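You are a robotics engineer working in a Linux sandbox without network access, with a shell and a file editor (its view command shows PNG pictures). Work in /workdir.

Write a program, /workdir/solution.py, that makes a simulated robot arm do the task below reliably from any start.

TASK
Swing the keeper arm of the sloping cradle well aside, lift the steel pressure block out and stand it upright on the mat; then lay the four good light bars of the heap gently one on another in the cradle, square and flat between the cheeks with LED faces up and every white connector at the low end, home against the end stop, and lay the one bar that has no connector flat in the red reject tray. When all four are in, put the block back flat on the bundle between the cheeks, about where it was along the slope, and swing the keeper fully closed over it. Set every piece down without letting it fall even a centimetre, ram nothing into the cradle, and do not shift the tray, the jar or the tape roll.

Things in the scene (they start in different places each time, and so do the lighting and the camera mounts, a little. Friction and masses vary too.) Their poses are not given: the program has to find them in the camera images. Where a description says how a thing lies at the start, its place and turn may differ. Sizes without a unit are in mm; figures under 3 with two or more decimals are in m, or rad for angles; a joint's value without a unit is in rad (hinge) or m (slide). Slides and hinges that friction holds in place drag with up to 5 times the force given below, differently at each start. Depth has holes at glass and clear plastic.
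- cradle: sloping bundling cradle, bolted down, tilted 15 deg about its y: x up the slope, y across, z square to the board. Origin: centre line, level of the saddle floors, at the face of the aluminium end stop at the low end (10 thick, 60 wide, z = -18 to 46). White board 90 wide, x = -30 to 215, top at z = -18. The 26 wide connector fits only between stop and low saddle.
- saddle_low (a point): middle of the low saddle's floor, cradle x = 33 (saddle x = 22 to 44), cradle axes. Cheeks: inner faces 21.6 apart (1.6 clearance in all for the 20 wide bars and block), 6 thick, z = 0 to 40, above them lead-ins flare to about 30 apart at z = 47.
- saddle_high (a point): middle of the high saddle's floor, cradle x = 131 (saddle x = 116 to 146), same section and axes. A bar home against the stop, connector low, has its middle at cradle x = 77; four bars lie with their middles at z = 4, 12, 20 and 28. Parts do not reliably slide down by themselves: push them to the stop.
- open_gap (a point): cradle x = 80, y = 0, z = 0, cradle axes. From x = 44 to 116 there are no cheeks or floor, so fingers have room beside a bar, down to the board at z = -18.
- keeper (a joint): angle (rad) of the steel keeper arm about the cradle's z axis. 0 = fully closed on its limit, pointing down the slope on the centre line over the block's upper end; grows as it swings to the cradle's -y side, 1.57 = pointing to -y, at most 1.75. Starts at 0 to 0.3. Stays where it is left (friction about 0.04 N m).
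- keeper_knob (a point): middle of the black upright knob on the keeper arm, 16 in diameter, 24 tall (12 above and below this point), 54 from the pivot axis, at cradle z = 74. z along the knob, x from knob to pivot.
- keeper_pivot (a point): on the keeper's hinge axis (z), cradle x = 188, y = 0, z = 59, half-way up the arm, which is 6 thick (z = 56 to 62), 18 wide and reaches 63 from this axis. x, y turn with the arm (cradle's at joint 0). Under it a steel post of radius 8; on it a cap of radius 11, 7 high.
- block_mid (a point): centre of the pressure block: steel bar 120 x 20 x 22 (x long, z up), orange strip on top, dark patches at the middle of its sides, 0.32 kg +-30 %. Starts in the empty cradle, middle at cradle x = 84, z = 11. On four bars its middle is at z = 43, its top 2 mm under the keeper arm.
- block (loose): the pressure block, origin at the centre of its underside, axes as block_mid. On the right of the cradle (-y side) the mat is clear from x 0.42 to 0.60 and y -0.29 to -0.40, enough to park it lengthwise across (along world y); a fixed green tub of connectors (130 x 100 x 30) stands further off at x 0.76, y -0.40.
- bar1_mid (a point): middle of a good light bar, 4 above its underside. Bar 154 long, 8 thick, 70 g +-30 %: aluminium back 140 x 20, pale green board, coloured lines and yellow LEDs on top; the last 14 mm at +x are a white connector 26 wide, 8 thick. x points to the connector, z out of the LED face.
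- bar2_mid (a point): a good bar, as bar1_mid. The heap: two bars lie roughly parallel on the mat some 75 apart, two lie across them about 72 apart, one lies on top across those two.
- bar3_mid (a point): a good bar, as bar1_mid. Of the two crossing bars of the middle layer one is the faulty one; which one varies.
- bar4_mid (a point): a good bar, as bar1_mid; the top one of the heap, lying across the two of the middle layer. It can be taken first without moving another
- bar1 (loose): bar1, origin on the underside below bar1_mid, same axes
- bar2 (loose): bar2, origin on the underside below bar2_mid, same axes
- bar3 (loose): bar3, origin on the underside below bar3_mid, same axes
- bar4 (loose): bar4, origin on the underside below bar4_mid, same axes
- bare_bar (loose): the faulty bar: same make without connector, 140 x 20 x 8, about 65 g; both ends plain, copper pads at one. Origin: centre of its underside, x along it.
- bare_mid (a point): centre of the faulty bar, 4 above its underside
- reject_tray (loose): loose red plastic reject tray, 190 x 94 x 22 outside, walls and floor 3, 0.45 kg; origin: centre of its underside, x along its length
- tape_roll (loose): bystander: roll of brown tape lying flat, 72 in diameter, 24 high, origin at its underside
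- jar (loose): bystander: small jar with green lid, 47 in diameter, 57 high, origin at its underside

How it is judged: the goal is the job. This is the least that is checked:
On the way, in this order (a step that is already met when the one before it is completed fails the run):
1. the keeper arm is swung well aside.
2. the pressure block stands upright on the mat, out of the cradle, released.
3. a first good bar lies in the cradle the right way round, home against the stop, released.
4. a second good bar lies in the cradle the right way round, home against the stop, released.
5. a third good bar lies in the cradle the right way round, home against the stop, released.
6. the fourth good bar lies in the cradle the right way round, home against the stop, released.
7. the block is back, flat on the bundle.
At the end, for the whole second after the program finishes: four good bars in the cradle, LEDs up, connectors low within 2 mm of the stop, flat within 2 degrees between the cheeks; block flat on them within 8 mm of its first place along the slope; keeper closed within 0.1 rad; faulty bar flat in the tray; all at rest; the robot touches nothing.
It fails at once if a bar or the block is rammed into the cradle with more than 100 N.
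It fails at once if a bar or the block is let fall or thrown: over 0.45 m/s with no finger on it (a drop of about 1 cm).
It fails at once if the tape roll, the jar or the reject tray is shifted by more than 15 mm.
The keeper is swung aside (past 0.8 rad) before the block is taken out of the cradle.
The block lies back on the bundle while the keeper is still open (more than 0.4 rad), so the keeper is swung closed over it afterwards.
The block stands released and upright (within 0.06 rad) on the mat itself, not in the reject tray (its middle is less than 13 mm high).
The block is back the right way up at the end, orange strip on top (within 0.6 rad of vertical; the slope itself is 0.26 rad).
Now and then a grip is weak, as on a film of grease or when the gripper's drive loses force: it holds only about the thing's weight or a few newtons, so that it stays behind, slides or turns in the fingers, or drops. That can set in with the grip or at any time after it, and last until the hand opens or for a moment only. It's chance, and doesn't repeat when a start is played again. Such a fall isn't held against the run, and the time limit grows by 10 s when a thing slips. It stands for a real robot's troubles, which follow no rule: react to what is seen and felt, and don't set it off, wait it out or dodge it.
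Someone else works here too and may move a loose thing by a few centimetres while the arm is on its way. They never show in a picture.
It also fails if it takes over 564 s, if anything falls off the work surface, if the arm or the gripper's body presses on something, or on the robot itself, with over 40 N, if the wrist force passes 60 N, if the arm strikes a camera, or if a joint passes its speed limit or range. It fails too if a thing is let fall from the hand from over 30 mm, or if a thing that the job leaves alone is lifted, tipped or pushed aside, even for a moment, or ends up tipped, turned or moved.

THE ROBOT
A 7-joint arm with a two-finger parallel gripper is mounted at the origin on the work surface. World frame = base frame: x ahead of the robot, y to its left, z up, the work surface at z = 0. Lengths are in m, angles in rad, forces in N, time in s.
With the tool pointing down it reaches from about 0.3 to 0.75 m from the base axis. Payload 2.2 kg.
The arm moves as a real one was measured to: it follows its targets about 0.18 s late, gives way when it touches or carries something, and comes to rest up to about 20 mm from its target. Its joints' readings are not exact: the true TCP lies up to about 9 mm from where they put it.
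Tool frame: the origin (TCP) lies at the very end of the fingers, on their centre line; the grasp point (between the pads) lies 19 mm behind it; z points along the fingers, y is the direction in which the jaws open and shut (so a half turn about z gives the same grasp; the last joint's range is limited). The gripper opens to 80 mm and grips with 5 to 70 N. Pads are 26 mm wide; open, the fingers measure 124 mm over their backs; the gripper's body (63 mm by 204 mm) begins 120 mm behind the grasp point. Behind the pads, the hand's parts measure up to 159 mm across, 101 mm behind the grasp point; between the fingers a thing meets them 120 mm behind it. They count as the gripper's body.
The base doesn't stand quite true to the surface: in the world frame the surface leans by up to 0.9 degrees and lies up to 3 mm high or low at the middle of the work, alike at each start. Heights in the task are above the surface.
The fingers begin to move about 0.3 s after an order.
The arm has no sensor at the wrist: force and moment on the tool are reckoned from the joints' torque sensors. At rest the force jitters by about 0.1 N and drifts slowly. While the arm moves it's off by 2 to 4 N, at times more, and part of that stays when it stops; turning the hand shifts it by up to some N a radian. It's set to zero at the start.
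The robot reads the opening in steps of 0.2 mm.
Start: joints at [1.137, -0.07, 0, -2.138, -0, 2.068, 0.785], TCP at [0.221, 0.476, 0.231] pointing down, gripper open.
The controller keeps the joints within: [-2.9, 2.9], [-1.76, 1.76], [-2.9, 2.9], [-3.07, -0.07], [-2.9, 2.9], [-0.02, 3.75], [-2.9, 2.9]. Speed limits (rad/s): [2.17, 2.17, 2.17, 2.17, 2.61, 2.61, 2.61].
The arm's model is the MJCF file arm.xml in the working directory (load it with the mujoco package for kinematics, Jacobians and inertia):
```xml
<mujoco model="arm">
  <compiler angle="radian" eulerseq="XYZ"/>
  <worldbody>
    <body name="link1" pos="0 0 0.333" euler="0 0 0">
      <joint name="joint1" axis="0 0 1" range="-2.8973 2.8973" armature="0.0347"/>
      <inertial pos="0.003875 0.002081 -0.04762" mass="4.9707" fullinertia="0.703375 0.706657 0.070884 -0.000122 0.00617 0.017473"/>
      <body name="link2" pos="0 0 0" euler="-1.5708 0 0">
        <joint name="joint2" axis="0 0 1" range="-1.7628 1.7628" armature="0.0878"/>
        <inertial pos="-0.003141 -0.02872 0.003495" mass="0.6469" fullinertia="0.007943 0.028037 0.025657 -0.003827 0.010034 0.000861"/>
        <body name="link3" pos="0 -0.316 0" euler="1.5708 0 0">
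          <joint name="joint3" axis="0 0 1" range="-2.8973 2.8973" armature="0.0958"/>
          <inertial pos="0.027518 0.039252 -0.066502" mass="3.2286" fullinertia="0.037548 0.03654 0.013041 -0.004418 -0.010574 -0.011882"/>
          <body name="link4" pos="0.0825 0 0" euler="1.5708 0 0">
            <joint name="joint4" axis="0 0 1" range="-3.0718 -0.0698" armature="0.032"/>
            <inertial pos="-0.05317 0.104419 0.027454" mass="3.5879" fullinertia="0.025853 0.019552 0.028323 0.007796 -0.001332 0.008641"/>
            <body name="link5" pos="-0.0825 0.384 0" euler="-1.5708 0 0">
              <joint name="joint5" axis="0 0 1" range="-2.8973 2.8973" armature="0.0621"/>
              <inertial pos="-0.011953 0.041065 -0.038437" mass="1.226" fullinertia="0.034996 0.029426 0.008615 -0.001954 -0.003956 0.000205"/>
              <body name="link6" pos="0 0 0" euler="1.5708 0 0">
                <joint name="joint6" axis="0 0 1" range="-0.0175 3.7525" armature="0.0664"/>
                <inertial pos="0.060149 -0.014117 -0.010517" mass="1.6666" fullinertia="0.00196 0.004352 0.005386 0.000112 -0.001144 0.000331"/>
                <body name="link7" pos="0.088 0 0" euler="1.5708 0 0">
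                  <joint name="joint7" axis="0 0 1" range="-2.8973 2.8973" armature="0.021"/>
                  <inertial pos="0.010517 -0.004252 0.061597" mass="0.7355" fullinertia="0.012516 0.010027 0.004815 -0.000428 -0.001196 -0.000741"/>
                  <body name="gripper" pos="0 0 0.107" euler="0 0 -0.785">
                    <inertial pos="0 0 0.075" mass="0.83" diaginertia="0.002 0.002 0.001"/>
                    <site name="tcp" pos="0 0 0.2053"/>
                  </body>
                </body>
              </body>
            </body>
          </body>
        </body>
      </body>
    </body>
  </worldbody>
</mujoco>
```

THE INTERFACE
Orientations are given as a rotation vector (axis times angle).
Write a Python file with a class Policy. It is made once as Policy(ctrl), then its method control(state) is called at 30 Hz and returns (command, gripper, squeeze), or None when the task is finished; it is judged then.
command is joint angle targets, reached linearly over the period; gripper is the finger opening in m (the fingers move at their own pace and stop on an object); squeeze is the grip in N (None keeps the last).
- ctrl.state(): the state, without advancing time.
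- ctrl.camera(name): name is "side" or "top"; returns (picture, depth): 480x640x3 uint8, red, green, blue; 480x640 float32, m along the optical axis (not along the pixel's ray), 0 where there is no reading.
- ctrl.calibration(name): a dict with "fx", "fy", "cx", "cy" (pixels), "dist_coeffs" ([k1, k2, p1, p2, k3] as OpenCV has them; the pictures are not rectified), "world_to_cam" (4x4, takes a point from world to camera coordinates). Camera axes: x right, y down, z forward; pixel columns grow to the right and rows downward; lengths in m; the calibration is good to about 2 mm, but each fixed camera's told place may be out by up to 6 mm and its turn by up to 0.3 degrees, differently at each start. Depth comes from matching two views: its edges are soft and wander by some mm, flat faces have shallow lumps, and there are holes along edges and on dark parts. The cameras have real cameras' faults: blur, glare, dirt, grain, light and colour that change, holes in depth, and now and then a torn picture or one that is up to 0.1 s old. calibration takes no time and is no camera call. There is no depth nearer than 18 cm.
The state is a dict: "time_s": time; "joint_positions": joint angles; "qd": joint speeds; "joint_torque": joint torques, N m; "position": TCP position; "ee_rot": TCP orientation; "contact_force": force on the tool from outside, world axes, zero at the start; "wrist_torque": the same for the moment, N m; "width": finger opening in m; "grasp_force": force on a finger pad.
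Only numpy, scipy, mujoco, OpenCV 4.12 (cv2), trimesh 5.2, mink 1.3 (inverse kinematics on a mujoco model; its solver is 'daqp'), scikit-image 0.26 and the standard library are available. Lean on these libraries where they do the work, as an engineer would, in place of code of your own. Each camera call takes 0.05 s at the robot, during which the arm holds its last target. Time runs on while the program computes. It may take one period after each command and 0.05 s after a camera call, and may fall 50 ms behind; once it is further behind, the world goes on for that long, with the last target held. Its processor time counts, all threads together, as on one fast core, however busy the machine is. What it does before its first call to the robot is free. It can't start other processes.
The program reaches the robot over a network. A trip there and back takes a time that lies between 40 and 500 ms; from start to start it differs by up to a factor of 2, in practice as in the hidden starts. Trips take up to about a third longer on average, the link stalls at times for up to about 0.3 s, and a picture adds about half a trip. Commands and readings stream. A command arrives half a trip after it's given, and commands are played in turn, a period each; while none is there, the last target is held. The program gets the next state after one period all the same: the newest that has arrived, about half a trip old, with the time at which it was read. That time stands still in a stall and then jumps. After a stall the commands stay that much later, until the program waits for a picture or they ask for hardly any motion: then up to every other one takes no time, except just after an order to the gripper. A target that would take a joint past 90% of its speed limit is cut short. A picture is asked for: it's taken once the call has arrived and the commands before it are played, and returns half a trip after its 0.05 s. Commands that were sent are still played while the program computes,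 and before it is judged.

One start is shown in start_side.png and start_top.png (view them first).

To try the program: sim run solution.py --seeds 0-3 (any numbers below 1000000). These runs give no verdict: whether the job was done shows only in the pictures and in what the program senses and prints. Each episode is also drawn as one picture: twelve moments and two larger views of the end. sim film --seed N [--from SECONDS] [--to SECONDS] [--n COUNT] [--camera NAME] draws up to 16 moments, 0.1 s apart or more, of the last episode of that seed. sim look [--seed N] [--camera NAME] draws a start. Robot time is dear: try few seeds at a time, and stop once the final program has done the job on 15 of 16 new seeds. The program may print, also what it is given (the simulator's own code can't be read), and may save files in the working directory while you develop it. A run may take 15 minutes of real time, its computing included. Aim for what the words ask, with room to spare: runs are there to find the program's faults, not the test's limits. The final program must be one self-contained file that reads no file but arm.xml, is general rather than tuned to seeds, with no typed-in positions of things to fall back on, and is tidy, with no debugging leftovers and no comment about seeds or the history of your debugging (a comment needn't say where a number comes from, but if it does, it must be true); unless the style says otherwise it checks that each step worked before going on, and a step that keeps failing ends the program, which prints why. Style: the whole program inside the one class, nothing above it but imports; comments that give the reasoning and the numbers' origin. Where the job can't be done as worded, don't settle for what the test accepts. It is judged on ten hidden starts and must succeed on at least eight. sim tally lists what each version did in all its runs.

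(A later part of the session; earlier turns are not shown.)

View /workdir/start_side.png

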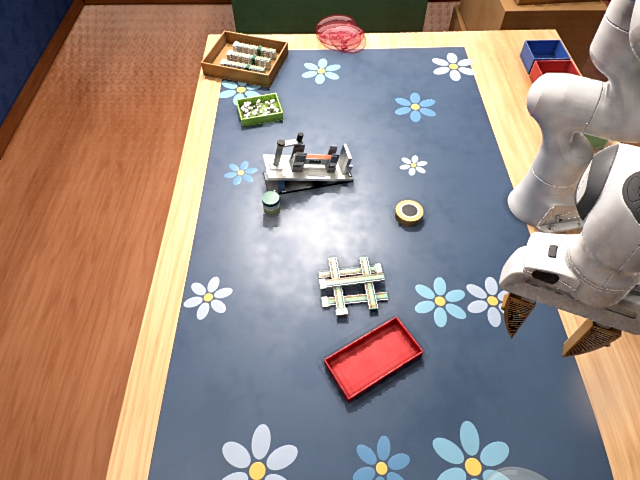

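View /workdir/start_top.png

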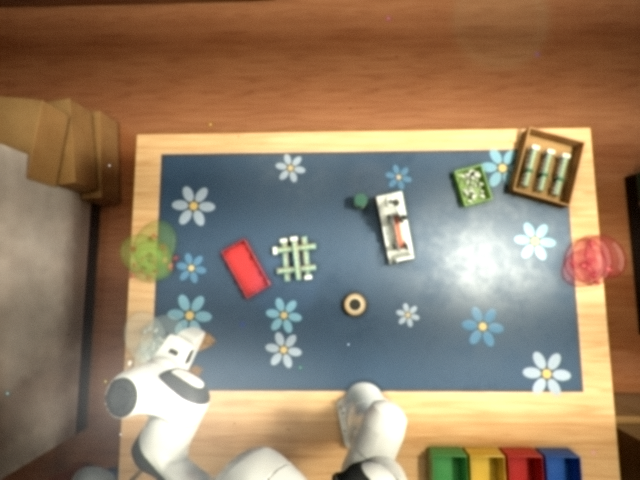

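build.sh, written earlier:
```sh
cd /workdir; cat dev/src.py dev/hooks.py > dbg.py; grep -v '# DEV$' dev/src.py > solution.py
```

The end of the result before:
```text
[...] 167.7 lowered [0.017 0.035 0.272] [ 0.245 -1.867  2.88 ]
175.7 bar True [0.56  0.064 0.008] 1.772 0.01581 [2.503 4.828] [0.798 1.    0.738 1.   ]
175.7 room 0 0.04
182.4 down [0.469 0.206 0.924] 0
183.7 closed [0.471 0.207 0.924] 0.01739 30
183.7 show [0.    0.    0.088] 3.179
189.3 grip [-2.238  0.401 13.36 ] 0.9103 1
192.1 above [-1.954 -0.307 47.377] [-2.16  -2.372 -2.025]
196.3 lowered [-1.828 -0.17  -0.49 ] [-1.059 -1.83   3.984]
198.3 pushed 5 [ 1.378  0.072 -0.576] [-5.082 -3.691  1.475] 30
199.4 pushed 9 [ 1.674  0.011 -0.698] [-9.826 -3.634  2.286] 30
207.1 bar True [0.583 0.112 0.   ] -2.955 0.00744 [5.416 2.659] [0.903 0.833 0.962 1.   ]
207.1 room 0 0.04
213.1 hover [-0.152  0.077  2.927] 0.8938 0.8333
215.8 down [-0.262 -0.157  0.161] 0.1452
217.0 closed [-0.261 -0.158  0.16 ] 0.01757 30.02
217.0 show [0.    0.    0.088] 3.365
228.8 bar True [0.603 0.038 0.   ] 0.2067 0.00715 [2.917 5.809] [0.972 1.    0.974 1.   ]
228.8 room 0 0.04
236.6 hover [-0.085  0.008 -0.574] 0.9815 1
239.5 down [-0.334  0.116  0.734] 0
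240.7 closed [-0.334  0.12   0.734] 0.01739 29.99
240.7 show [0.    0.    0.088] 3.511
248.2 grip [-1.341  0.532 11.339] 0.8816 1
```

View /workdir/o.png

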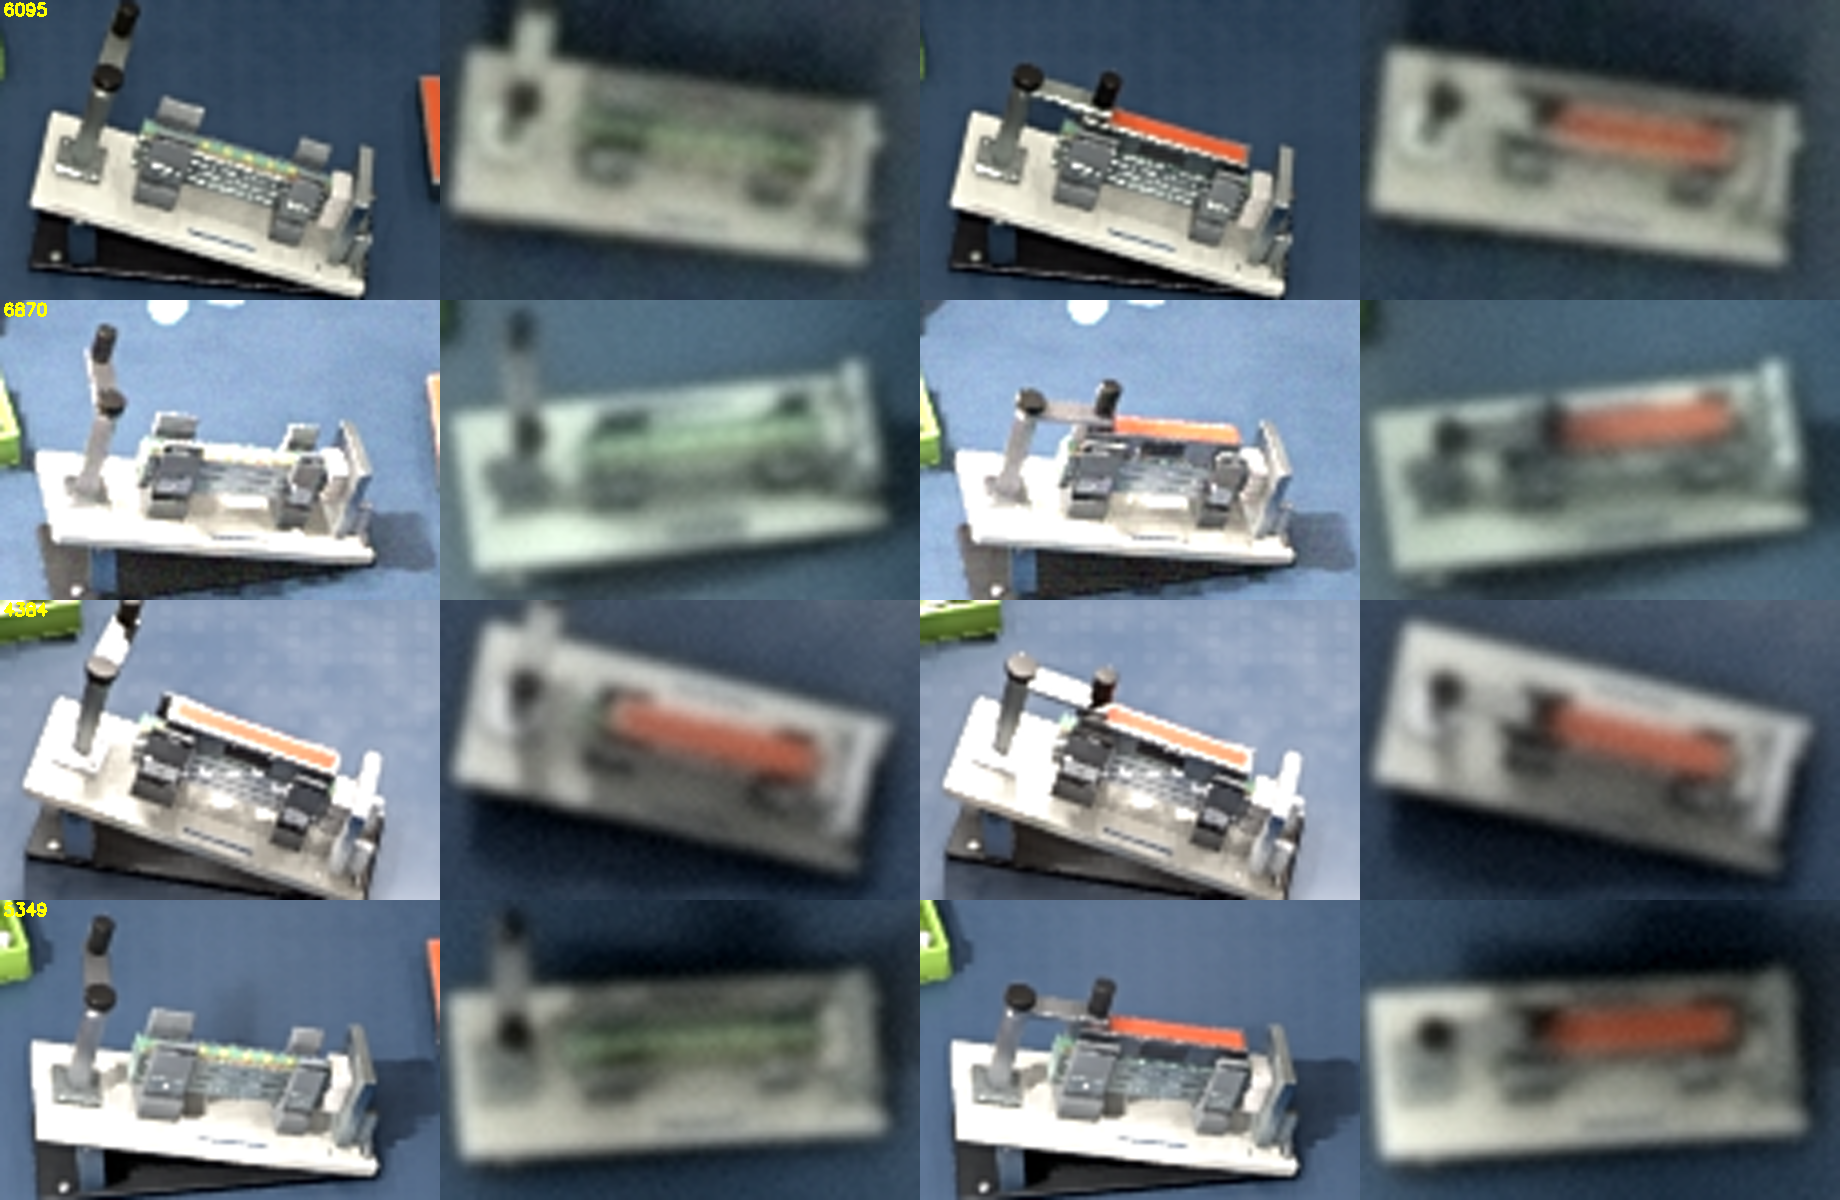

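```bash
cd /workdir && sed -n 1,330p solution.py; awk 'length>120{print FILENAME":"FNR": "length}' solution.py; python -m pyflakes solution.py 2>&1 | head
```

```bash
cd /workdir && sed -n 330,640p solution.py
```

```text
import itertools
from types import SimpleNamespace

import cv2
import mink
import mujoco
import numpy as np
from scipy import ndimage
from scipy.optimize import least_squares
from scipy.spatial.transform import Rotation


class Policy:
    """Bundles four light bars in the sloping cradle.

    The job is a generator, job(), that control() advances by one period at a time.

    Everything is placed in one world: the side camera's, levelled to the mat. The top camera is registered to it,
    and the arm's kinematics are fitted to it by touching the mat in that camera's view. Things are found in
    height maps and then placed closely by fitting their known outlines to the sharper side picture. What is finer
    than the cameras can tell (the slot's middle, the floor, the end stop) is felt.

    Lengths are in m, except the arguments of lattice(), which are in mm as in the task's description.
    """

    RATE = 30
    SLOPE = np.radians(15)
    LAYER = 0.008  # a bar's thickness
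    BLOCK = 0.022  # the block's height
    GRID = (0.24, -0.52, 0.002, 300, 550)  # height maps: first x, first y, cell, rows, columns
    FLIP = np.diag([1.0, -1, -1, 1])  # from the tool's frame to one whose z points away from the work

    # The arm is a spring and damper on each joint plus one on the flange, with dry friction in the joints.
    # The figures are rounded from a fit to a recording of this arm following sine waves in free air.
    JOINT_K, HAND_K = np.array([40, 30, 50, 25, 35, 25, 10.0]), np.repeat([400, 15.0], 3)
    JOINT_D, HAND_D = np.array([4, 6, 5, 5, 3, 2, 1.0]), np.repeat([37, 2.0], 3)
    FRICTION = np.array([0.72, 1.1, 0.65, 0.95, 0.77, 0.53, 0.46])  # N m
    SAG = 2.4  # N on the flange that the arm's own gravity compensation misses

    class Setback(Exception):
        """A step did not work out. It is tried again; outside attempt() it ends the program."""

    def __init__(self, ctrl):
        self.ctrl, self.state = ctrl, ctrl.state()
        self.cams = {name: self.camera_model(name) for name in ("side", "top")}

        self.model = mujoco.MjModel.from_xml_path("arm.xml")
        self.data = mujoco.MjData(self.model)
        self.ik = mink.Configuration(self.model)
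        # The elbow stays up: if the last joint meets its limit on the way, it is the hand's turn that gives.
        elbow_up = mink.PostureTask(self.model, cost=[0, 0, 1, 0, 0, 0, 0])
        elbow_up.set_target(np.zeros(7))
        self.ik_tasks = [mink.FrameTask("tcp", "site", 1.0, [1, 1, 0.02]), elbow_up]
        self.ik_limits = [mink.ConfigurationLimit(self.model, min_distance_from_limits=0.08)]

        # Where the arm is wanted, and what is fed forward to get it there.
        self.q = self.command = np.array(self.state["joint_positions"])
        self.pose = self.pose_at(self.hand(), yaw=self.q[0] + 0.785 - self.q[6])
        self.speed, self.slid = np.zeros(7), np.zeros(7)
        self.friction, self.bias = self.FRICTION.copy(), np.zeros(7)
        self.load, self.push = 0.0, np.zeros(3)
        self.lag = 0.6  # s from a command to the reading that shows it; measured at the start
        self.opening, self.squeeze = 0.08, 20
        self.forces = [np.zeros(3)] * 4

        self.cradle = None  # the cradle's frame as the cameras see it
        self.slot = None  # the same frame as the hand feels it
        self.keeper = None  # the keeper's angle
        self.block_x = 0.084  # the block's first place along the slope
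        self.parked = None  # its last known place on the mat
        self.depth_error = 0.0  # of the top camera, in the slot
        self.tidy = None  # height map of the last time that all was well in the cradle
        self.scene = None  # the last survey
        self.held = None  # the piece in the fingers
        self.doubted = None  # where the last look before a grasp failed to find the piece
        self.blocked = []  # where the hand could not come down since its last grasp
        self.steps = self.job()

    def control(self, state):
        self.state = state
        try:
            next(self.steps)
        except StopIteration:
            print("Done.")
            return None
        except self.Setback as setback:
            print(f"Giving up: {setback}.")
            return None
        return self.command, self.opening, self.squeeze

    # ------------------------------------------------------------------ the job

    def job(self):
        self.first_look()
        yield from self.calibrate()
        yield from self.set_keeper(1.6, 0.4)
        yield from self.take_block_out()
        yield from self.sort_bars()
        yield from self.put_block_back()
        yield from self.set_keeper(0.0, 0.09)
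        if not self.slot_holds(4 * self.LAYER + self.BLOCK):
            raise self.Setback("the block no longer lies flat on the bundle")

    def attempt(self, step):
        """Runs a step, frees the hand if it goes wrong, and surveys the outcome. Says whether it ran through."""
        worked = True
        try:
            yield from step
        except self.Setback as setback:
            print(f"At {self.state['time_s']:.0f} s: {setback}.")
            worked = False
            yield from self.free_hand()
        yield from self.survey()
        return worked

    def free_hand(self):
        """A piece that is still held is laid on the mat, where it can be seen and taken afresh."""
        try:
            yield from self.rest()
            self.adopt_pose()
            if self.held:
                yield from self.put_aside()
                return
        except self.Setback:
            if self.held:
                raise
            yield from self.rest()
        yield from self.release()

    def set_keeper(self, goal, tolerance):
        self.keeper = self.find_keeper()
        for _ in range(4):
            worked = yield from self.attempt(self.swing_keeper(self.keeper, goal))
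            self.keeper = self.find_keeper()
            if worked and abs(self.keeper - goal) < tolerance:
                return
        raise self.Setback("the keeper will not swing to where it should")

    def take_block_out(self):
        self.tidy = self.scene.from_above
        block = self.block(self.cradle @ self.frame((self.block_x, 0, 0)), in_cradle=True)
        for earlier_tries in range(5):
            yield from self.attempt(self.block_to_mat(block, untouched=not earlier_tries) if block else ())
            if self.find_block():
                self.tidy = self.scene.from_above
                return
            block = self.stray(self.block(None), 0.0)
        raise self.Setback("the block will not come out onto the mat" if block else "the block is lost or on its side")

    def sort_bars(self):
        """Always the highest free bar: the good ones into the cradle, the bare one into the tray."""
        seated, rejected, setbacks, bar = 0, False, 0, None
        while seated < 4 or not rejected:
            if setbacks > 8:
                raise self.Setback("the bars keep going wrong")
            # The bar of a step that went wrong may have stayed in the cradle, neatly or askew.
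            if bar and bar.good and self.slot_holds(self.LAYER * (seated + 1)):
                step = self.push_home_again(seated)
            elif bar and self.stray(bar, self.LAYER * seated):
                step = self.bar_to_mat(bar)
            elif bar := self.find_bar(seated < 4, not rejected):
                step = self.bar_to_cradle(bar, seated) if bar.good else self.bar_to_tray(bar)
            else:
                setbacks += 2
                print(f"At {self.state['time_s']:.0f} s: no bar is to be seen lying free with its LEDs up.")
                yield from self.survey()
                continue
            worked = yield from self.attempt(step)
            if bar.good and worked and self.slot_holds(self.LAYER * (seated + 1)):
                seated, bar, self.tidy = seated + 1, None, self.scene.from_above
            elif not bar.good and self.bare_bar_is_rejected():
                rejected, bar = True, None
            else:
                setbacks += 1
                if seated and self.slot_top() < self.LAYER * seated and not self.slot_holds(self.LAYER * seated):
                    seated = max(0, round(self.slot_top() / self.LAYER))  # a seated bar came out with the last one

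    def put_block_back(self):
        for _ in range(5):
            block = self.find_block() or self.block_on_bundle() or self.stray(self.block(None), 4 * self.LAYER)
            yield from self.attempt(self.block_to_cradle(block) if block else ())
            back = self.block_on_bundle()
            if back and abs(self.apply(np.linalg.inv(self.slot), back.pose[:3, 3])[0] - self.block_x) < 0.004:
                return
        raise self.Setback("the block will not go back on the bundle" if block else "the block is lost or on its side")

    # ------------------------------------------------------------------ the steps

    def swing_keeper(self, angle, goal):
        """Cages the knob loosely between the fingers and carries it round, the hand turning with it."""
        def at(angle, lift=0.0):
            # The tips run 5 mm above the keeper's arm.
            return self.pose_at(self.cradle @ self.knob_place(angle), (0, 0, lift - 0.007),
                                self.heading(self.cradle) + angle)

        self.opening = 0.04
        yield from self.travel(at(angle, 0.032), 0.2)
        yield from self.settle(0.0015)
        if (yield from self.glide((at(angle), 0.03), until=self.touching)):
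            raise self.Setback("a finger came down on the keeper")
        yield from self.jaws(0.019, 10)
        yield from self.glide(*[(at(a), 0.03) for a in np.linspace(angle, goal, 8)[1:]], until=self.pressed(14))
        if goal < 0.1:
            # The hinge drags with up to 3.7 N at the knob, which holds the soft arm back; 8 N take it to the limit.
            yield from self.lean(8 * self.cradle[:3, 1], 0.7)
        yield from self.rest()
        short = goal < 0.1 and self.apply(np.linalg.inv(self.slot), self.hand()[:3, 3])[1] < -0.002
        yield from self.release(0.04)
        if short:
            raise self.Setback("the keeper was not felt to reach its limit")

    def block_to_mat(self, block, untouched):
        spot = self.free_spot((0.45, -0.35), 0.09, [self.backdrop()])  # near the strip that the task keeps clear
        from_floor = untouched or self.slot_holds(self.BLOCK)
        yield from self.grasp(block, self.heading(self.cradle) if from_floor else None)
        taken_at = block.grip[0, 3]
        if from_floor:
            yield from self.feel_slot()
        yield from self.show_over_cradle(self.slot @ self.frame((self.block_x, 0, 0)))
        untouched &= not block.unsure
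        if untouched:
            self.block_x += np.clip(block.grip[0, 3] - taken_at, -0.004, 0.004)
        sunk = yield from self.lay_down(self.frame(spot, np.pi / 2), 0.03)
        if untouched and abs(sunk) < 0.002:
            # The block came off the slot's floor, so meeting the mat early or late tells that floor's height.
            self.slot = self.slot @ self.frame((0, 0, 0.0004 - sunk))

    def feel_slot(self):
        """With the block held between the cheeks, finds the middle of its play across and in turn.

        The slot has 0.8 mm to spare on either side, which is less than the cameras can tell.
        """
        yield from self.glide((self.backed_off(0.027), 0.03))
        middle = []
        # Against the arm's springs these swings press with about 5 N and 0.8 N m.
        for k, swing in enumerate((np.r_[self.cradle[:3, 1] * 0.011, 0, 0, 0], np.r_[0, 0, 0, 0, 0, 0.04])):
            felt = []
            for _ in self.sway(swing):
                hand = np.linalg.inv(self.cradle) @ self.hand()
                felt.append((hand[1, 3], np.arctan(hand[1, 0] / hand[0, 0]))[k])
                yield
            middle.append((min(felt) + max(felt)) / 2)
        pivot = self.frame((0.082, 0, 0))  # half-way between the saddles
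        self.slot = self.cradle @ pivot @ self.frame((0, middle[0], 0), middle[1]) @ np.linalg.inv(pivot)
        yield from self.glide((self.carrying(self.slot, (self.block_x, 0, 0.055)), 0.03))

    def block_to_cradle(self, block):
        yield from self.grasp(block)
        yield from self.put_in_slot(self.either_way(self.slot @ self.frame((self.block_x, 0, 4 * self.LAYER))))
        yield from self.release()

    def home(self, layer):
        """The place of a bar in the bundle, connector against the stop."""
        return self.slot @ self.frame((0.077, 0, self.LAYER * layer), np.pi)

    def bar_to_cradle(self, bar, layer):
        home = self.home(layer)
        yaw = self.grasp_yaw(bar.pose, home, home @ self.frame((0, 0, 0.09)))
        yield from self.grasp(bar, yaw)
        if yaw is None:
            print(f"At {self.state['time_s']:.0f} s: the wrist cannot turn this bar round in one go.")
            yield from self.put_aside()
            return
        # The connector fits between stop and saddle from 0 to 8 mm short of home. The stop is felt about 2 mm
        # lower than it is seen, so 2 mm short is the middle of that.
        yield from self.put_in_slot(home, -0.002)
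        yield from self.push_home(home, 0.004 - self.piece_in(home)[0])

    def push_home(self, home, distance):
        """Slides the held bar down the slope and lets go. It is home when 4 N more move it no further."""
        down_slope, up = home[:3, 0], home[:3, 2]
        self.push = -up
        yield from self.glide((self.pose + np.r_[down_slope * distance, 0, 0, 0], 0.01))
        before, stalled = -np.inf, False
        for newtons in (5, 9, 13):
            yield from self.lean(newtons * down_slope - up, 0.4)
            yield from self.rest()
            now = self.piece_in(home)[0]
            stalled, before = now - before < 0.0008, now  # the fingers alone bend 0.3 to 0.5 mm under 4 N
            if stalled or now > 0.011:  # lying flat, it was at most 8 mm from home; so the fingers are sliding
                break
        if now < -0.003:  # as when the connector is at the high end, against the high saddle
            yield from self.lean(np.zeros(3), 0.4)
            raise self.Setback("the bar sticks short of the stop")
        yield from self.release()
        if not stalled or now > 0.011:
            raise self.Setback("the bar was not felt to meet the stop")

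    def push_home_again(self, layer):
        """For a bar that lies flat in the slot, but was not felt to meet the stop."""
        home = self.home(layer)
        yield from self.grasp(self.bar(home, True, in_cradle=True))
        self.load = 0.0
        yield from self.push_home(home, 0.005)

    def bar_to_mat(self, bar):
        """For a bar that has strayed on the cradle: only on the mat can the cameras tell which way it points."""
        yield from self.grasp(bar)
        yield from self.show_over_cradle(self.either_way(self.home(0)))
        yield from self.put_aside()

    def bar_to_tray(self, bar):
        yield from self.grasp(bar)
        for tries_left in (2, 1, 0):
            tray = self.find_tray()
            floor = self.either_way(tray @ self.frame((0, 0, 0.003)))
            yield from self.carry(self.carrying(floor, (0, 0, 0.05)))
            yield from self.settle(0.002, 2)
            # Last look: someone may have moved the tray meanwhile.
            fit = self.fit_tray(self.shoot("side"), tray)
            if not tries_left or (fit.support > 0.6 and fit.end_support > 0.3 and np.linalg.norm(fit.x[:2]) < 0.008):
                break
            yield from self.survey()
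        yield from self.lower_onto(floor, 0.005)
        yield from self.release()

    # ------------------------------------------------------------------ picking and placing

    def bar(self, pose, good, in_cradle=False):
        """Origin in the middle of the underside, connector at +x; `shape` lists the corners of convex parts."""
        shape = ([self.lattice((-77, 63), (-10, 10), (0, 8)), self.lattice((63, 77), (-13, 13), (0, 8))] if good
                 else [self.lattice((-70, 70), (-10, 10), (0, 8))])
        # The tips stay 1 mm above the underside, so that they miss the bar beneath in the cradle.
        return SimpleNamespace(pose=pose, good=good, in_cradle=in_cradle, shape=shape, image=self.paleness,
                               height=self.LAYER, tip_height=0.001, squeeze=30, weight=0.7, unsure=False)

    def block(self, pose, in_cradle=False):
        """Steel shows badly against the mat, so the block is seen by its strip, 110 x 14 mm in pictures."""
        return SimpleNamespace(pose=pose, good=False, in_cradle=in_cradle, image=self.orange,
                               shape=[self.lattice((-55, 55), (-7, 7), (22, 22.2))],
solution.py:338: 121
solution.py:606: 121
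solution.py:924: 122
solution.py:927: 130
solution.py:1045: 121
solution.py:1108: 121
solution.py:1378: 121
```

```text
                               shape=[self.lattice((-55, 55), (-7, 7), (22, 22.2))],
                               height=self.BLOCK, tip_height=0.003, squeeze=50, weight=3.1, unsure=False)

    def grasp_yaw(self, start, *targets):
        """The yaw for a grasp that keeps the last joint within its 2.9 rad all the way to the targets, or None."""
        places = (start, *targets)
        easy = np.array([self.easy_yaw(self.pose_at(T, yaw=0)) for T in places])
        headings = np.array([self.heading(T) for T in places])
        strain = min((np.angle(np.exp(1j * (headings + turn - easy))) for turn in (0, np.pi)), key=lambda s: max(abs(s)))
        return easy[0] + strain[0] if max(abs(strain)) < 2.78 else None

    def room_for_hand(self, piece):
        """Where along a piece, and how wide open, the hand can come down without meeting the piece's neighbours."""
        knob = self.knob_place(self.keeper)[:3, 3] + (0, 0, 0.012)
        keeper = self.apply(np.linalg.inv(piece.pose) @ self.cradle, np.linspace((0.188, 0, 0.069), knob, 4))
        options = []
        for along, opening in itertools.product((0, 7, -7, 14, -14, 30, -30, 42, -42, 54, -54), (40, 32)):
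            # A finger is a wedge whose back climbs 2 mm for each mm outwards.
            backs = np.vstack([self.lattice(range(along - 12, along + 13, 4), (-y, y), [2 * y - opening])
                               for y in range(opening // 2 + 2, 48, 4)])
            points = self.apply(piece.pose, backs + (0, 0, piece.tip_height))
            crowded = np.any(self.sample(self.scene.heights.T, self.cells(points)) > points[:, 2] + 0.003)
            # The gripper's body, 63 x 204 mm from 139 mm up, keeps 7 mm from the keeper's cap of radius 11.
            body = (abs(keeper - (along / 1000, 0, 0.232)) < (0.0495, 0.12, 0.1)).all(1).any()
            place = self.apply(piece.pose, (along / 1000, 0, 0))
            failed_twice = sum(np.linalg.norm(place - other) < 0.02 for other in self.blocked) > 1
            options.append((body or failed_twice, crowded, abs(along), -opening if not crowded else opening,
                            (along / 1000, opening / 1000)))
        return min(options)[-1]

    def grasp(self, piece, yaw=None):
        """Closes the fingers on a piece's sides, if possible at the middle, where its weight does not turn it."""
        T = piece.pose
        in_slot = piece.in_cradle and abs(self.apply(np.linalg.inv(self.cradle), T[:3, 3])[1]) < 0.006
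        along, self.opening = (0.0, 0.04) if in_slot else self.room_for_hand(piece)
        yaw = self.pose_at(T, (along, 0, 0), yaw)[5]

        def above(height):
            return self.pose_at(T, (along, 0, height), yaw)

        yield from self.travel(above(0.06), 0.19)
        yield from self.settle(0.0015)
        if not piece.in_cradle:
            self.last_look(piece)
        yield from self.glide((above(piece.height + 0.016), 0.025 if piece.unsure else 0.045),
                              (above(piece.tip_height), 0.025), until=self.touching)
        yield from self.rest()
        if self.apply(np.linalg.inv(T), self.hand()[:3, 3])[2] > piece.tip_height + 0.003:
            self.blocked.append(self.apply(T, (along, 0, 0)))
            raise self.Setback("the hand came down on something")
        if self.touching():  # on what the piece lies on: the tips must not drag on it
            self.adopt_pose()
            yield from self.glide((self.backed_off(0.001), 0.01))
        for _ in range(3):
            yield from self.jaws(0.0, piece.squeeze)
            if not 0.012 < self.state["width"] < 0.0225:  # 20 mm read as 15 to 18, as the fingers bend
                raise self.Setback("the fingers did not close on the piece")
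            if self.state["grasp_force"] > 0.85 * piece.squeeze:
                break
            print(f"At {self.state['time_s']:.0f} s: the grip feels weak; gripping again.")
            yield from self.jaws(0.03)
        else:
            raise self.Setback("the grip stays weak")
        # The pads centre the piece and square it up, but leave it as it was along and up.
        seen = np.linalg.inv(self.hand()) @ T
        piece.grip = self.frame((seen[0, 3], 0, seen[2, 3]), 0 if seen[0, 0] > 0 else np.pi, np.arcsin(seen[2, 0]))
        self.held, self.load, piece.width = piece, piece.weight, self.state["width"]
        self.blocked = []
        self.adopt_pose()

    def last_look(self, piece):
        """Someone may have moved the piece since the survey; but if a fresh survey shows it unmoved, that counts."""
        place = piece.pose[:3, 3]
        if self.doubted is not None and np.linalg.norm(place - self.doubted) < 0.003:
            return
        fit = self.fit_lying(self.shoot("side"), piece.image, piece.shape, piece.pose)
        # What glare hid of its outline in the survey is not asked for now.
        if (fit.support < min(0.55, piece.seen.support - 0.1) or fit.end_support < min(0.25, piece.seen.end_support)
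                or np.linalg.norm(fit.x[:2]) > 0.005):
            self.doubted = place
            raise self.Setback("the piece is not where it was seen")

    def carrying(self, T, offset=(0, 0, 0)):
        """The hand pose that puts the held piece at `offset` in the frame T."""
        hand = T @ self.frame(offset) @ np.linalg.inv(self.held.grip)
        pose = self.pose_at(hand, yaw=0)
        if self.tool_frame(pose)[:3, 0] @ hand[:3, 0] < 0:
            pose[5] += np.pi
        pose[5] += 2 * np.pi * round((self.easy_yaw(pose) - pose[5]) / (2 * np.pi))
        return pose

    def either_way(self, T):
        """For a piece that may lie either way round: T or its half turn, whichever is easier for the wrist."""
        pose = self.carrying(T)
        return T if abs(pose[5] - self.easy_yaw(pose)) < np.pi / 2 else T @ self.frame((0, 0, 0), np.pi)

    def piece_in(self, T):
        """Where the held piece is in the frame T."""
        return self.apply(np.linalg.inv(T), (self.hand() @ self.held.grip)[:3, 3])

    def carry(self, goal):
        """Carries low, so that a piece that slips has not far to fall, but high if the way leads over the cradle.

        A piece comes to the cradle and leaves it sideways, without turning, so that its ends miss the keeper.
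        """
        def beside(pose, other):
            here, there = self.apply(np.linalg.inv(self.cradle), [pose[:3], other[:3]])
            if abs(here[0] - 0.075) > 0.05 or abs(here[1]) > 0.02:
                return np.r_[pose[:2], 0.1, pose[3:]]
            return np.r_[self.apply(self.cradle, (here[0], 0.12 * np.sign(there[1]), 0.088)), pose[3:]]

        yield from self.glide((self.backed_off(0.02), 0.04))
        if np.linalg.norm(goal[:2] - self.pose[:2]) < 0.06 and abs(goal[5] - self.pose[5]) < 0.1:
            yield from self.travel(goal, goal[2])
            return
        first, last = beside(self.pose, goal), beside(goal, self.pose)
        tall = self.apply(self.cradle, np.vstack([self.lattice(range(0, 200, 20), (0,), (50,)), (0.188, -0.054, 0.08)]))
        gaps = np.linalg.norm(np.linspace(first[:2], last[:2], 30)[:, None] - tall[:, :2], axis=2)
        if gaps.min() < 0.1:
            yield from self.travel(goal, 0.205)
        else:
            leaving = first[2] if np.any(first[:2] != self.pose[:2]) else 0.1
            yield from self.travel(goal, leaving, (first, last), descend_from=0.1)

    def show_over_cradle(self, seat):
        """Holds the piece over its seat, where the side camera sees its ends against plain mat; checks the grip."""
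        over = seat @ self.frame((0, 0, -self.apply(np.linalg.inv(self.slot), seat[:3, 3])[2]))  # at floor level
        ends = self.lattice([*range(-88, -45, 4), *range(48, 89, 4)], (-14, 0, 14), (-3, 4, 11))

        def clutter(offset):
            behind = self.colours(self.scene.side, self.apply(over @ self.frame(offset), ends))[:, 0]
            return np.percentile(behind, 95) - np.median(behind) + 200 * np.linalg.norm(offset)

        down_slope = -np.sign(seat[:3, 0] @ self.slot[:3, 0])
        offset = min(self.lattice((0, 25 * down_slope), (0,), range(88, 140, 12)), key=clutter)
        yield from self.carry(self.carrying(over, offset))
        yield from self.settle(0.002, 1)
        self.held.unsure |= abs(self.state["width"] - self.held.width) > 0.001  # a slip changes the opening
        # A picture may be torn. If two show nothing, the piece is taken to sit as gripped, unless that is in doubt.
        if not (self.check_grip() or self.check_grip()) and self.held.unsure:
            raise self.Setback("the piece cannot be made out in the fingers")

    def put_in_slot(self, seat, along=0.0):
        def check_room():
            # The gap between the saddles is x = 44 to 116 mm, and the pads are 26 mm wide.
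            if abs(self.apply(np.linalg.inv(self.slot), self.carrying(seat, (along / 2, 0, 0))[:3])[0] - 0.08) > 0.019:
                raise self.Setback("the piece is held too far from its middle, and must be taken afresh")

        check_room()
        yield from self.show_over_cradle(seat)
        check_room()
        above_lead_ins = 0.055 - self.apply(np.linalg.inv(self.slot), seat[:3, 3])[2]
        yield from self.glide((self.carrying(seat, (along, 0, above_lead_ins + 0.02)), 0.08),
                              (self.carrying(seat, (along, 0, above_lead_ins)), 0.05))
        yield from self.settle(0.0006)
        aims = np.array([(0, 0), (2.5, 0), (-2.5, 0), (0, 1.5), (0, -1.5), (5, 0), (-5, 0)]) / 1000
        yield from self.lower_onto(seat, 0.005 if self.held.unsure else 0.004, aims + (along, 0))

    def lay_down(self, T, clearance):
        """Lays the held piece on the mat at T, and tells at what height by the readings it came to rest."""
        T = self.either_way(T)
        if self.held.height == self.BLOCK:
            self.parked = T[:3, 3]
        yield from self.carry(self.carrying(T, (0, 0, clearance)))
        yield from self.settle(0.002, 2)
        yield from self.lower_onto(T, 0.006)
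        height = self.piece_in(T)[2]
        yield from self.release()
        return height

    def lower_onto(self, T, within, aims=((0, 0), (0, 0))):
        """Lowers the held piece until it rests on the xy plane of T. If it catches, tries the next of the aims."""
        for x, y in aims:
            yield from self.glide((self.carrying(T, (x, y, self.piece_in(T)[2])), 0.02))
            # Aiming 3 mm too deep leaves the soft arm pressing with some 3 N. Speeds are low because
            # the arm runs on for the whole lag, at about 1 N per mm, before a catch is known.
            yield from self.glide((self.carrying(T, (x, y, 0.006)), 0.02), (self.carrying(T, (x, y, -0.003)), 0.012),
                                  until=self.pressed(6))
            yield from self.rest()
            self.adopt_pose()
            if self.held.unsure and self.piece_in(T)[2] < 0.008:
                # It may be askew in the fingers and down at one end only: a light grip lets it turn flat.
                yield from self.jaws(0.0, 10)
                yield from self.glide((self.backed_off(-0.006), 0.012))
                yield from self.rest()
                self.adopt_pose()
                self.squeeze = self.held.squeeze
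            if self.piece_in(T)[2] < within:
                self.load = 0.0
                return
            yield from self.glide((self.backed_off(0.007), 0.02))
            yield from self.rest()
        raise self.Setback("the piece keeps catching on its way down")

    def put_aside(self):
        """Lays the held piece on the mat, turned so that the wrist can take it either way round."""
        self.load = self.held.weight
        spot = self.free_spot(self.pose, 0.1, [self.backdrop()])
        yield from self.lay_down(self.frame(spot, self.easy_yaw(np.r_[spot, 0, 0]) + np.pi / 2), 0.05)

    def release(self, opening=0.036):
        self.adopt_pose()
        self.held, self.load = None, 0.0
        yield from self.jaws(opening)
        yield from self.glide((self.backed_off(0.045), 0.08))

    # ------------------------------------------------------------------ hand and eye

    def first_look(self):
        start = self.ctrl.state()["time_s"]
        side, top = self.shoot("side", 3), self.shoot("top", 3)
        self.lag = 0.7 * (self.state["time_s"] - start) / 6  # a picture takes about one and a half trips
        self.level_camera(side)
        self.level_camera(top)
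        self.register_top(side, top)
        self.set_scene(side, top)
        self.cradle = self.slot = self.find_cradle()
        # The block is known to lie in the slot, which shows how far the top camera's depth is off there.
        self.depth_error = self.slot_top() - self.BLOCK
        if abs(self.depth_error) > 0.006:
            raise self.Setback("the block is not in the cradle")

    def calibrate(self):
        """Readings and cameras each err by up to a centimetre. Touching the mat in the side camera's view ties them."""
        bar = self.find_bar(True, True)
        if bar is None:
            raise self.Setback("no bars are to be seen")
        heap, cradle = bar.pose[:3, 3], self.apply(self.cradle, (0.08, 0, 0))
        sightings, touches, spots = [], [], []
        self.opening = 0.04
        # Three touches that span the work; the last two places are spares.
        for near in (heap + (0, 0.1, 0), (0.3, 0), cradle + (0.05, 0, 0), heap, cradle):
            spots.append(self.free_spot(near, 0.065, [(spot, 0.2) for spot in spots[-2:]]))
            unsure = 0.012 if touches else 0.028
            yield from self.travel(self.facing_camera(spots[-1] + (0, 0, 0.08)), 0.19)
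            if not (yield from self.glide((self.facing_camera(spots[-1] + (0, 0, unsure)), 0.05), until=self.touching)):
                yield from self.settle(0.002, 2)
                yield from self.glide((self.facing_camera(spots[-1] - (0, 0, unsure)), 0.011), until=self.touching)
            yield from self.hold(0.1)
            pixel = self.find_fingertips(self.shoot("side"))
            if self.touching() and abs(self.hand()[2, 3]) < 0.7 * unsure and pixel is not None:
                sightings.append((self.state["joint_positions"], pixel))
                touches.append(self.state["joint_positions"])
                self.fit_kinematics(sightings, touches)
            if len(touches) == 3:
                break
        else:
            raise self.Setback("the fingertips could not be both seen and felt on the mat")
        # One more sighting, where it matters most.
        yield from self.travel(self.facing_camera(cradle + (0, 0, 0.135)), 0.19)
        yield from self.rest()
        pixel = self.find_fingertips(self.shoot("side"))
        if pixel is not None:
            self.fit_kinematics(sightings + [(self.state["joint_positions"], pixel)], touches)

    def facing_camera(self, xyz):
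        """The pose that shows the side camera both fingers edge on."""
        sight = self.cams["side"].pose[:3, 3] - xyz
        return self.pose_at(self.frame(xyz, np.arctan2(sight[1], sight[0])), yaw=np.pi / 2)

    def find_fingertips(self, side):
        """The pixel at which the side picture shows the point between the fingertips, or None."""
        half = self.state["width"] * 500
        # A finger is a 26 mm wide wedge; its profile (height, thickness) was measured in side pictures.
        profile = ((0, 0), (0, 2.2), (-15, 9.9), (-35, 19.5), (-55, 27.5), (-55, 0))
        fingers = [np.vstack([self.lattice((-13, 13), [s * (half + y)], [z]) for z, y in profile]) for s in (-1, 1)]
        T, across = self.tcp(), side.cam.pose[:3, :2]

        def place(x):
            return self.frame(across @ x) @ T

        def lower(points):
            return points[:, 2] > -0.05

        steps = np.arange(-0.026, 0.027, 0.002)
        start = self.best_contrast(side, self.orange, fingers, place, itertools.product(steps, steps), lower)
        fit = self.fit_outline(side, self.orange, fingers, lambda x: place(start + x), (0.005, 0.005), lower, 2.0, False)
        return self.project(side.cam, fit.pose[None, :3, 3])[0] if fit.support > 0.75 else None

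    def fit_kinematics(self, sightings, touches):
        """Fits the base's shift and turn, and the errors of joint readings 2 to 6, and writes them into the model."""
        spread = np.repeat([0.01, 0.005], [6, 5])
        tips = self.lattice((-13, 13), (-20, 20), (0,))

        def misfit(x):
            turn = Rotation.from_rotvec(x[3:6])
            self.model.body("link1").pos = x[:3] + turn.apply((0, 0, 0.333))
            self.model.body("link1").quat = turn.as_quat(scalar_first=True)
            self.model.qpos0[1:6] = -x[6:]
            # A sighting is good to about 0.3 pixels, a touch to 0.5 mm; a touch also presses about 0.5 mm in.
            seen = [self.project(self.cams["side"], self.tcp(q)[None, :3, 3])[0] - pixel for q, pixel in sightings]
            felt = [self.apply(self.tcp(q), tips)[:, 2].min() + 0.0005 for q in touches]
            return np.r_[np.ravel(seen) / 0.3, np.array(felt) / 0.0005, x / spread]

        best = least_squares(misfit, np.zeros(11), x_scale=spread).x
        misfit(best)
        self.pose = self.pose_at(self.tcp(self.q) @ self.FLIP, yaw=self.pose[5])

    def check_grip(self):
        """Sees how the piece really sits in the fingers: it may have slid or turned. Says whether it was seen."""
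        piece, side = self.held, self.shoot("side")
        hand = self.hand()

        def moved(along, across, up, tilt):
            return hand @ self.frame((along, across, up), 0, tilt) @ piece.grip

        def beside_fingers(points):
            return abs(self.apply(piece.grip, points)[:, 0]) > 0.022

        # A small miss up or down the picture is the hand's error across, which feel_slot() allows for in the slot.
        fit = self.fit_outline(side, piece.image, piece.shape, lambda x: moved(x[0], x[1], 0, x[2]),
```

```bash
cd /workdir && cat > /tmp/e.py <<'E'
from dev.ed import *
F='dev/src.py'
between(F,"    def first_look(self):","        sightings, touches, spots",'''    def first_look(self):
        """Ties the cameras together and finds the cradle. Returns the place of the heap."""
        for _ in range(3):
            start = self.state["time_s"]
            side, top = self.shoot("side", 3), self.shoot("top", 3)
            self.lag = 0.7 * (self.state["time_s"] - start) / 6  # a picture takes about one and a half trips
            self.level_camera(side)
            self.level_camera(top)
            self.register_top(side, top)
            self.set_scene(side, top)
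            self.cradle = self.slot = self.find_cradle()
            if self.cradle is None:
                continue
            # The block is known to lie in the slot, which shows how far the top camera's depth is off there.
            self.depth_error += self.slot_top() - self.BLOCK
            self.note("cradle", self.cradle[:3, 3], self.heading(self.cradle), self.lag, self.depth_error)  # DEV
            bar = self.find_bar(True, True)
            if bar and abs(self.depth_error) < 0.006:
                return bar.pose[:3, 3]
            self.depth_error = 0.0
        raise self.Setback("the heap, or the cradle with the block in it, is not to be seen")

    def calibrate(self, heap):
        """Readings and cameras each err by up to a centimetre. Touching the mat in the side camera's view ties them."""
        cradle = self.apply(self.cradle, (0.08, 0, 0))
''')
between(F,"    def find_tray(self):","    def fit_tray",'''    def find_tray(self):
        """Where the tray is in the last survey or, should it be hidden there, where it was before."""
        if not self.scene.tray_sought:
            self.scene.tray_sought = True
            for centre, length, width, yaw in itertools.chain(*map(self.red_blobs, reversed(self.views()))):
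                if 0.17 < length < 0.22 and 0.075 < width < 0.125:
                    rough = self.frame((*centre, 0), yaw)
                    fit = self.fit_tray(self.scene.side, rough)
                    self.note("findtray", fit.pose[:3, 3], fit.support, fit=fit)  # DEV
                    self.tray = fit.pose if fit.support > 0.5 else rough
                    break
        if self.tray is None:
            raise self.Setback("the tray is not to be seen")
        return self.tray

    def red_blobs(self, view):
        floor = self.cell_centres() + (0, 0, 0.011)  # at half the tray's height
        rgb = self.colours(view, floor.reshape(-1, 3)).reshape(floor.shape)
        yield from self.blobs(ndimage.binary_opening(rgb[..., 0] > 1.25 * rgb[..., 1:].max(2), iterations=3))

''')
sub(F,("""        self.first_look()
        yield from self.calibrate()
""","""        heap = self.first_look()
        yield from self.calibrate(heap)
"""),
("self.depth_error += self.slot_top()","self.depth_error = self.slot_top()"),
("faces=None, tray=None)","faces=None, tray_sought=False)"),
("""        self.keeper = None ""","""        self.tray = None  # the tray's frame
        self.keeper = None """),
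("""            raise self.Setback("the cradle is not to be seen")
""","""            return None
"""),
("""    def find_cradle(self):
""",'''    def find_cradle(self):
        """The cradle's frame, or None: roughly by its relief, then closely by the outline of its white board."""
'''),
("""    and the arm's kinematics are fitted to it by touching the mat in that camera's view. Things are found in
    height maps and then placed closely by fitting their known outlines to the sharper side picture. What is finer
    than the cameras can tell (the slot's middle, the floor, the end stop) is felt.

    Lengths are in m, except the arguments of lattice(), which are in mm as in the task's description.
""","""    and the arm's kinematics are fitted to it by touching the mat in that camera's view. Things are found in
    height maps and then placed closely by fitting their known outlines to the pictures. What is finer than the
    cameras can tell (the slot's middle, its floor, the end stop) is felt. A survey follows every step.

    Lengths are in m, except what goes into lattice(), which is in mm. The sizes of things and of the gripper are
    the task description's unless a comment says otherwise; limits on colours and on the quality of fits were chosen
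    from recorded pictures.
"""),
("# 20 mm read as 15 to 18, as the fingers bend","# under load, 20 mm read as 14 to 18"),
("""        strain = min((np.angle(np.exp(1j * (headings + turn - easy))) for turn in (0, np.pi)), key=lambda s: max(abs(s)))
""","""        strains = [np.angle(np.exp(1j * (headings + turn - easy))) for turn in (0, np.pi)]
        strain = min(strains, key=lambda angles: max(abs(angles)))
"""),
("""        fit = self.fit_outline(side, self.orange, fingers, lambda x: place(start + x), (0.005, 0.005), lower, 2.0, False)
""","""        fit = self.fit_outline(side, self.orange, fingers, lambda x: place(start + x), (0.005, 0.005), lower,
                               reach=2.0, may_hide=False)
"""),
("""        relief = np.vstack([self.lattice(range(0, 205, 8), (-35, 35), (-18,)), self.lattice((204,), (-20, 0, 20), (-18,)),
                            self.lattice(range(52, 110, 6), (0,), (22,)), self.lattice((-5,), range(-20, 21, 5), (40,)),
                            self.lattice((10,), range(-24, 25, 6), (-15,)), self.lattice((164,), (16, 22, 28), (-18,))])
        around = np.vstack([self.lattice(range(10, 215, 12), (-54, 54), (-18,)), self.lattice((224,), range(-36, 37, 6), (-18,))])
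""","""        relief = np.vstack([self.lattice(xs, ys, [z]) for xs, ys, z in (
            (range(0, 205, 8), (-35, 35), -18), ([204], (-20, 0, 20), -18), ([164], (16, 22, 28), -18),
            (range(52, 110, 6), [0], 22), ([-5], range(-20, 21, 5), 40), ([10], range(-24, 25, 6), -15))])
        around = np.vstack([self.lattice(range(10, 215, 12), (-54, 54), [-18]),
                            self.lattice([224], range(-36, 37, 6), [-18])])
"""),
("# Points on the cradle's top (mm): the board's rims, the block, the stop, the cheeks; and the mat round it.","# Points on the cradle's top: the bare board, the block, the stop, the pit behind it; and the mat round it."),
("""        local = self.apply(np.linalg.inv(self.frame(self.cradle[:3, 3], self.heading(self.cradle))), self.cell_centres())
""","""        level = self.frame(self.cradle[:3, 3], self.heading(self.cradle))
        local = self.apply(np.linalg.inv(level), self.cell_centres())
"""),
('"""A level face 22 mm high is the block\'s if it is orange or, as glare can bleach that, near where it was put."""','"""A level face 22 mm high is the block\'s if it is orange or, as glare can bleach that, near its last place."""'),
("""        return np.array([[c * cr, -s, -c * sr, xyz[0]], [s * cr, c, -s * sr, xyz[1]], [sr, 0, cr, xyz[2]], [0, 0, 0, 1]])
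""","""        x, y, z = xyz
        return np.array([[c * cr, -s, -c * sr, x], [s * cr, c, -s * sr, y], [sr, 0, cr, z], [0, 0, 0, 1]])
"""),
("""        return SimpleNamespace(pose=pose, good=good,""","""        # `unsure` marks a piece whose seat in the fingers is in doubt; `squeeze` and `weight` are in N.
        return SimpleNamespace(pose=pose, good=good,"""),
("""            # The hinge drags with up to 3.7 N at the knob, which holds the soft arm back; 8 N take it to the limit.
""","""            # The hinge's 5 x 0.04 N m are 3.7 N at the knob and hold the soft arm back; 8 N take it to the limit.
"""),
("""            self.slot = self.slot @ self.frame((0, 0, 0.0004 - sunk))""","""            # Set down with the same force, a piece reads about 0.4 mm too low.
            self.slot = self.slot @ self.frame((0, 0, 0.0004 - sunk))"""),
)
E
python - < /tmp/e.py; sh dev/build.sh; sed -i 's/P.first_look(); yield from P.calibrate()/yield from P.calibrate(P.first_look())/' dev/dry.py; python dev/dry.py 1 2>&1 | tail -5;  awk 'length>120{print FILENAME":"FNR": "length}' solution.py; grep -n -i -E 'note|dbg|seed|DEV' solution.py; sed -n 650,1130p solution.py | grep -n -E '#|"""' | cut -c1-140
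```

```text
SB the block is lost or on its side
False None
Done.
fr [0.519 0.747 0.731 0.926 0.813 0.626 0.405] bias [ 0.23  -0.125  0.081  0.515 -0.067  0.074 -0.131]
631.9333333334134 1.5816019480402976
1:        # A small miss up or down the picture is the hand's error across, which feel_slot() allows for in the slot.
21:    # ------------------------------------------------------------------ feeling
27:        """A test for glide(): has the force on the hand changed by `limit` newtons since now?"""
32:        """Open fingers read no pad force at all until they touch something."""
36:        """Orders the fingers, and waits until they have stopped."""
49:        """Builds up a steady force at the fingertips."""
61:        """Takes the place where the hand has come to rest as its pose, so that it stores no spring force."""
65:    # ------------------------------------------------------------------ moving the arm
66:    # A hand pose is (x, y, z, tilt about x, tilt about y, yaw); with no tilt the fingers point down.
76:        """Hand pose at `offset` in the frame T, fingers along its -z, pads along its x.
79:        """
88:        """The yaw that puts the last joint in the middle of its range, at the place and tilt of a pose."""
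90:        q, guess = np.array([bearing, 0.3, 0, -2.2, 0, 2.5, 0]), bearing + 0.785  # the gripper's mounting angle
96:        """The tool's frame at the joint angles q (by default the last reading)."""
114:        """Up to `height`, across, and down onto `goal`."""
118:        # Turning the hand shifts the force reading by up to some 10 N, so the guard must allow more.
132:        """Runs through (pose, speed) legs with rounded corners. Stops early, and says so, if `until()` holds."""
148:            periods = int(abs(q - self.q).max() * self.RATE / 1.6) + 1  # rad/s, well under the joints' limits
157:        """Stiffness and damping in joint space at the wanted posture, and the Jacobians of flange and fingertips."""
167:        """One period: sets the target off q by as much as the soft arm needs to really get to q.
171:        """
195:        """Waits until the last command has been played, and the readings show the arm still."""
200:            if (self.state["time_s"] > before["time_s"] + 0.05  # a stalled link repeats its last reading
205:        """In free air: nudges the hand onto its pose, and learns from each miss what the joints need."""
211:            if self.load > 1:  # the block's weight is not known well, and is no lesson for the empty arm
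214:                # The torque that a sliding joint lacked is put down half to its friction and half to a bias.
225:    # ------------------------------------------------------------------ finding things
228:        """Draws the hand back towards the base, out of both cameras' way, and looks at everything."""
239:        """The sharp one first. Glare can blind either camera at some place, but seldom both at the same."""
243:        """The spot nearest to `near` that has `room` of bare mat around it, is in easy reach and can be seen."""
248:        # The gripper's body reaches 102 mm out, and is lower than the keeper when the fingers are on the mat.
264:        """The patch of mat (middle, radius) behind a piece shown over the cradle; it is best kept empty."""
269:        """Smallest rectangles round the patches of a mask on the grid: centre, length, width, heading."""
277:        """The cradle's frame, or None: roughly by its relief, then closely by the outline of its white board."""
279:        # The board is 245 x 90 mm; all but its lowest end is higher than tray, tape and heap.
286:        # Points on the cradle's top: the bare board, the block, the stop, the pit behind it; and the mat round it.
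305:        board = [self.lattice((-122.5, 122.5), (-45, 45), (-26, -18))]  # its thickness is as judged from pictures
308:        # From the side the saddles and the stop cover the board's far edge, but for its upper end.
310:            # Height from the bare strip of board beside the saddles, place and turn from the board's outline.
319:                # A second fit is averaged in, but not across: the board's near face may be in shadow.
324:        """The keeper's knob in the cradle's frame, at the given opening angle."""
328:        """The keeper's opening angle: to about 0.05 rad by depth, then by the black knob's outline if it is clear."""
344:        """Where the tray is in the last survey or, should it be hidden there, where it was before."""
358:        floor = self.cell_centres() + (0, 0, 0.011)  # at half the tray's height
366:        """Is this the top face of a bar that lies flat on the tray's floor, 3 mm above the mat?"""
371:        # The tray's floor is more than 1.5 times as red as green; some of that is blurred into the bar's colour.
375:        """Frames on the strips, about a bar wide and long, that stand above both their sides; the clearest first."""
384:            # A step has one high side, so it is no ridge. Clipping keeps a short tall thing from passing for one.
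402:        """Lifts and tilts a ridge's frame onto its top face. Also tells how far anything on it stands out."""
412:        """The cells within `margin` of the cradle's board."""
418:        """Free top faces of the bar-like things in reach beside the cradle, the highest first, with their colours."""
422:            tub = np.linalg.norm(centres - (0.76, -0.4, 0), axis=2) < 0.095  # its green walls look like bars
428:                # A lump may be a bar lying across, or a fault of the depth; the latter if no higher face is near.
435:        """The highest free bar of the kinds wanted that has its green face up, as far as glare lets that be seen."""
446:        """Tells which of the `kinds` (good, turn) of bar a ridge is, and fits it; None if it is no bar."""
447:        height = face[2, 3] + 0.001  # soft depth edges take about this much off a narrow strip
448:        if abs(face[2, 0]) < 0.045 and height < 0.028:  # lying level, on the mat or on one or two bars
455:                # In pictures a connector is 30 % or more bluer than the board, and a plain end about as blue as it.
464:        """By what share a bar's top at x (mm) is bluer than `expected` times its board, or than full white."""
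470:        """Fits a piece in both of the survey's pictures. It is placed by the sharp one, unless that shows it badly."""
477:        """A level face 22 mm high is the block's if it is orange or, as glare can bleach that, near its last place."""
```

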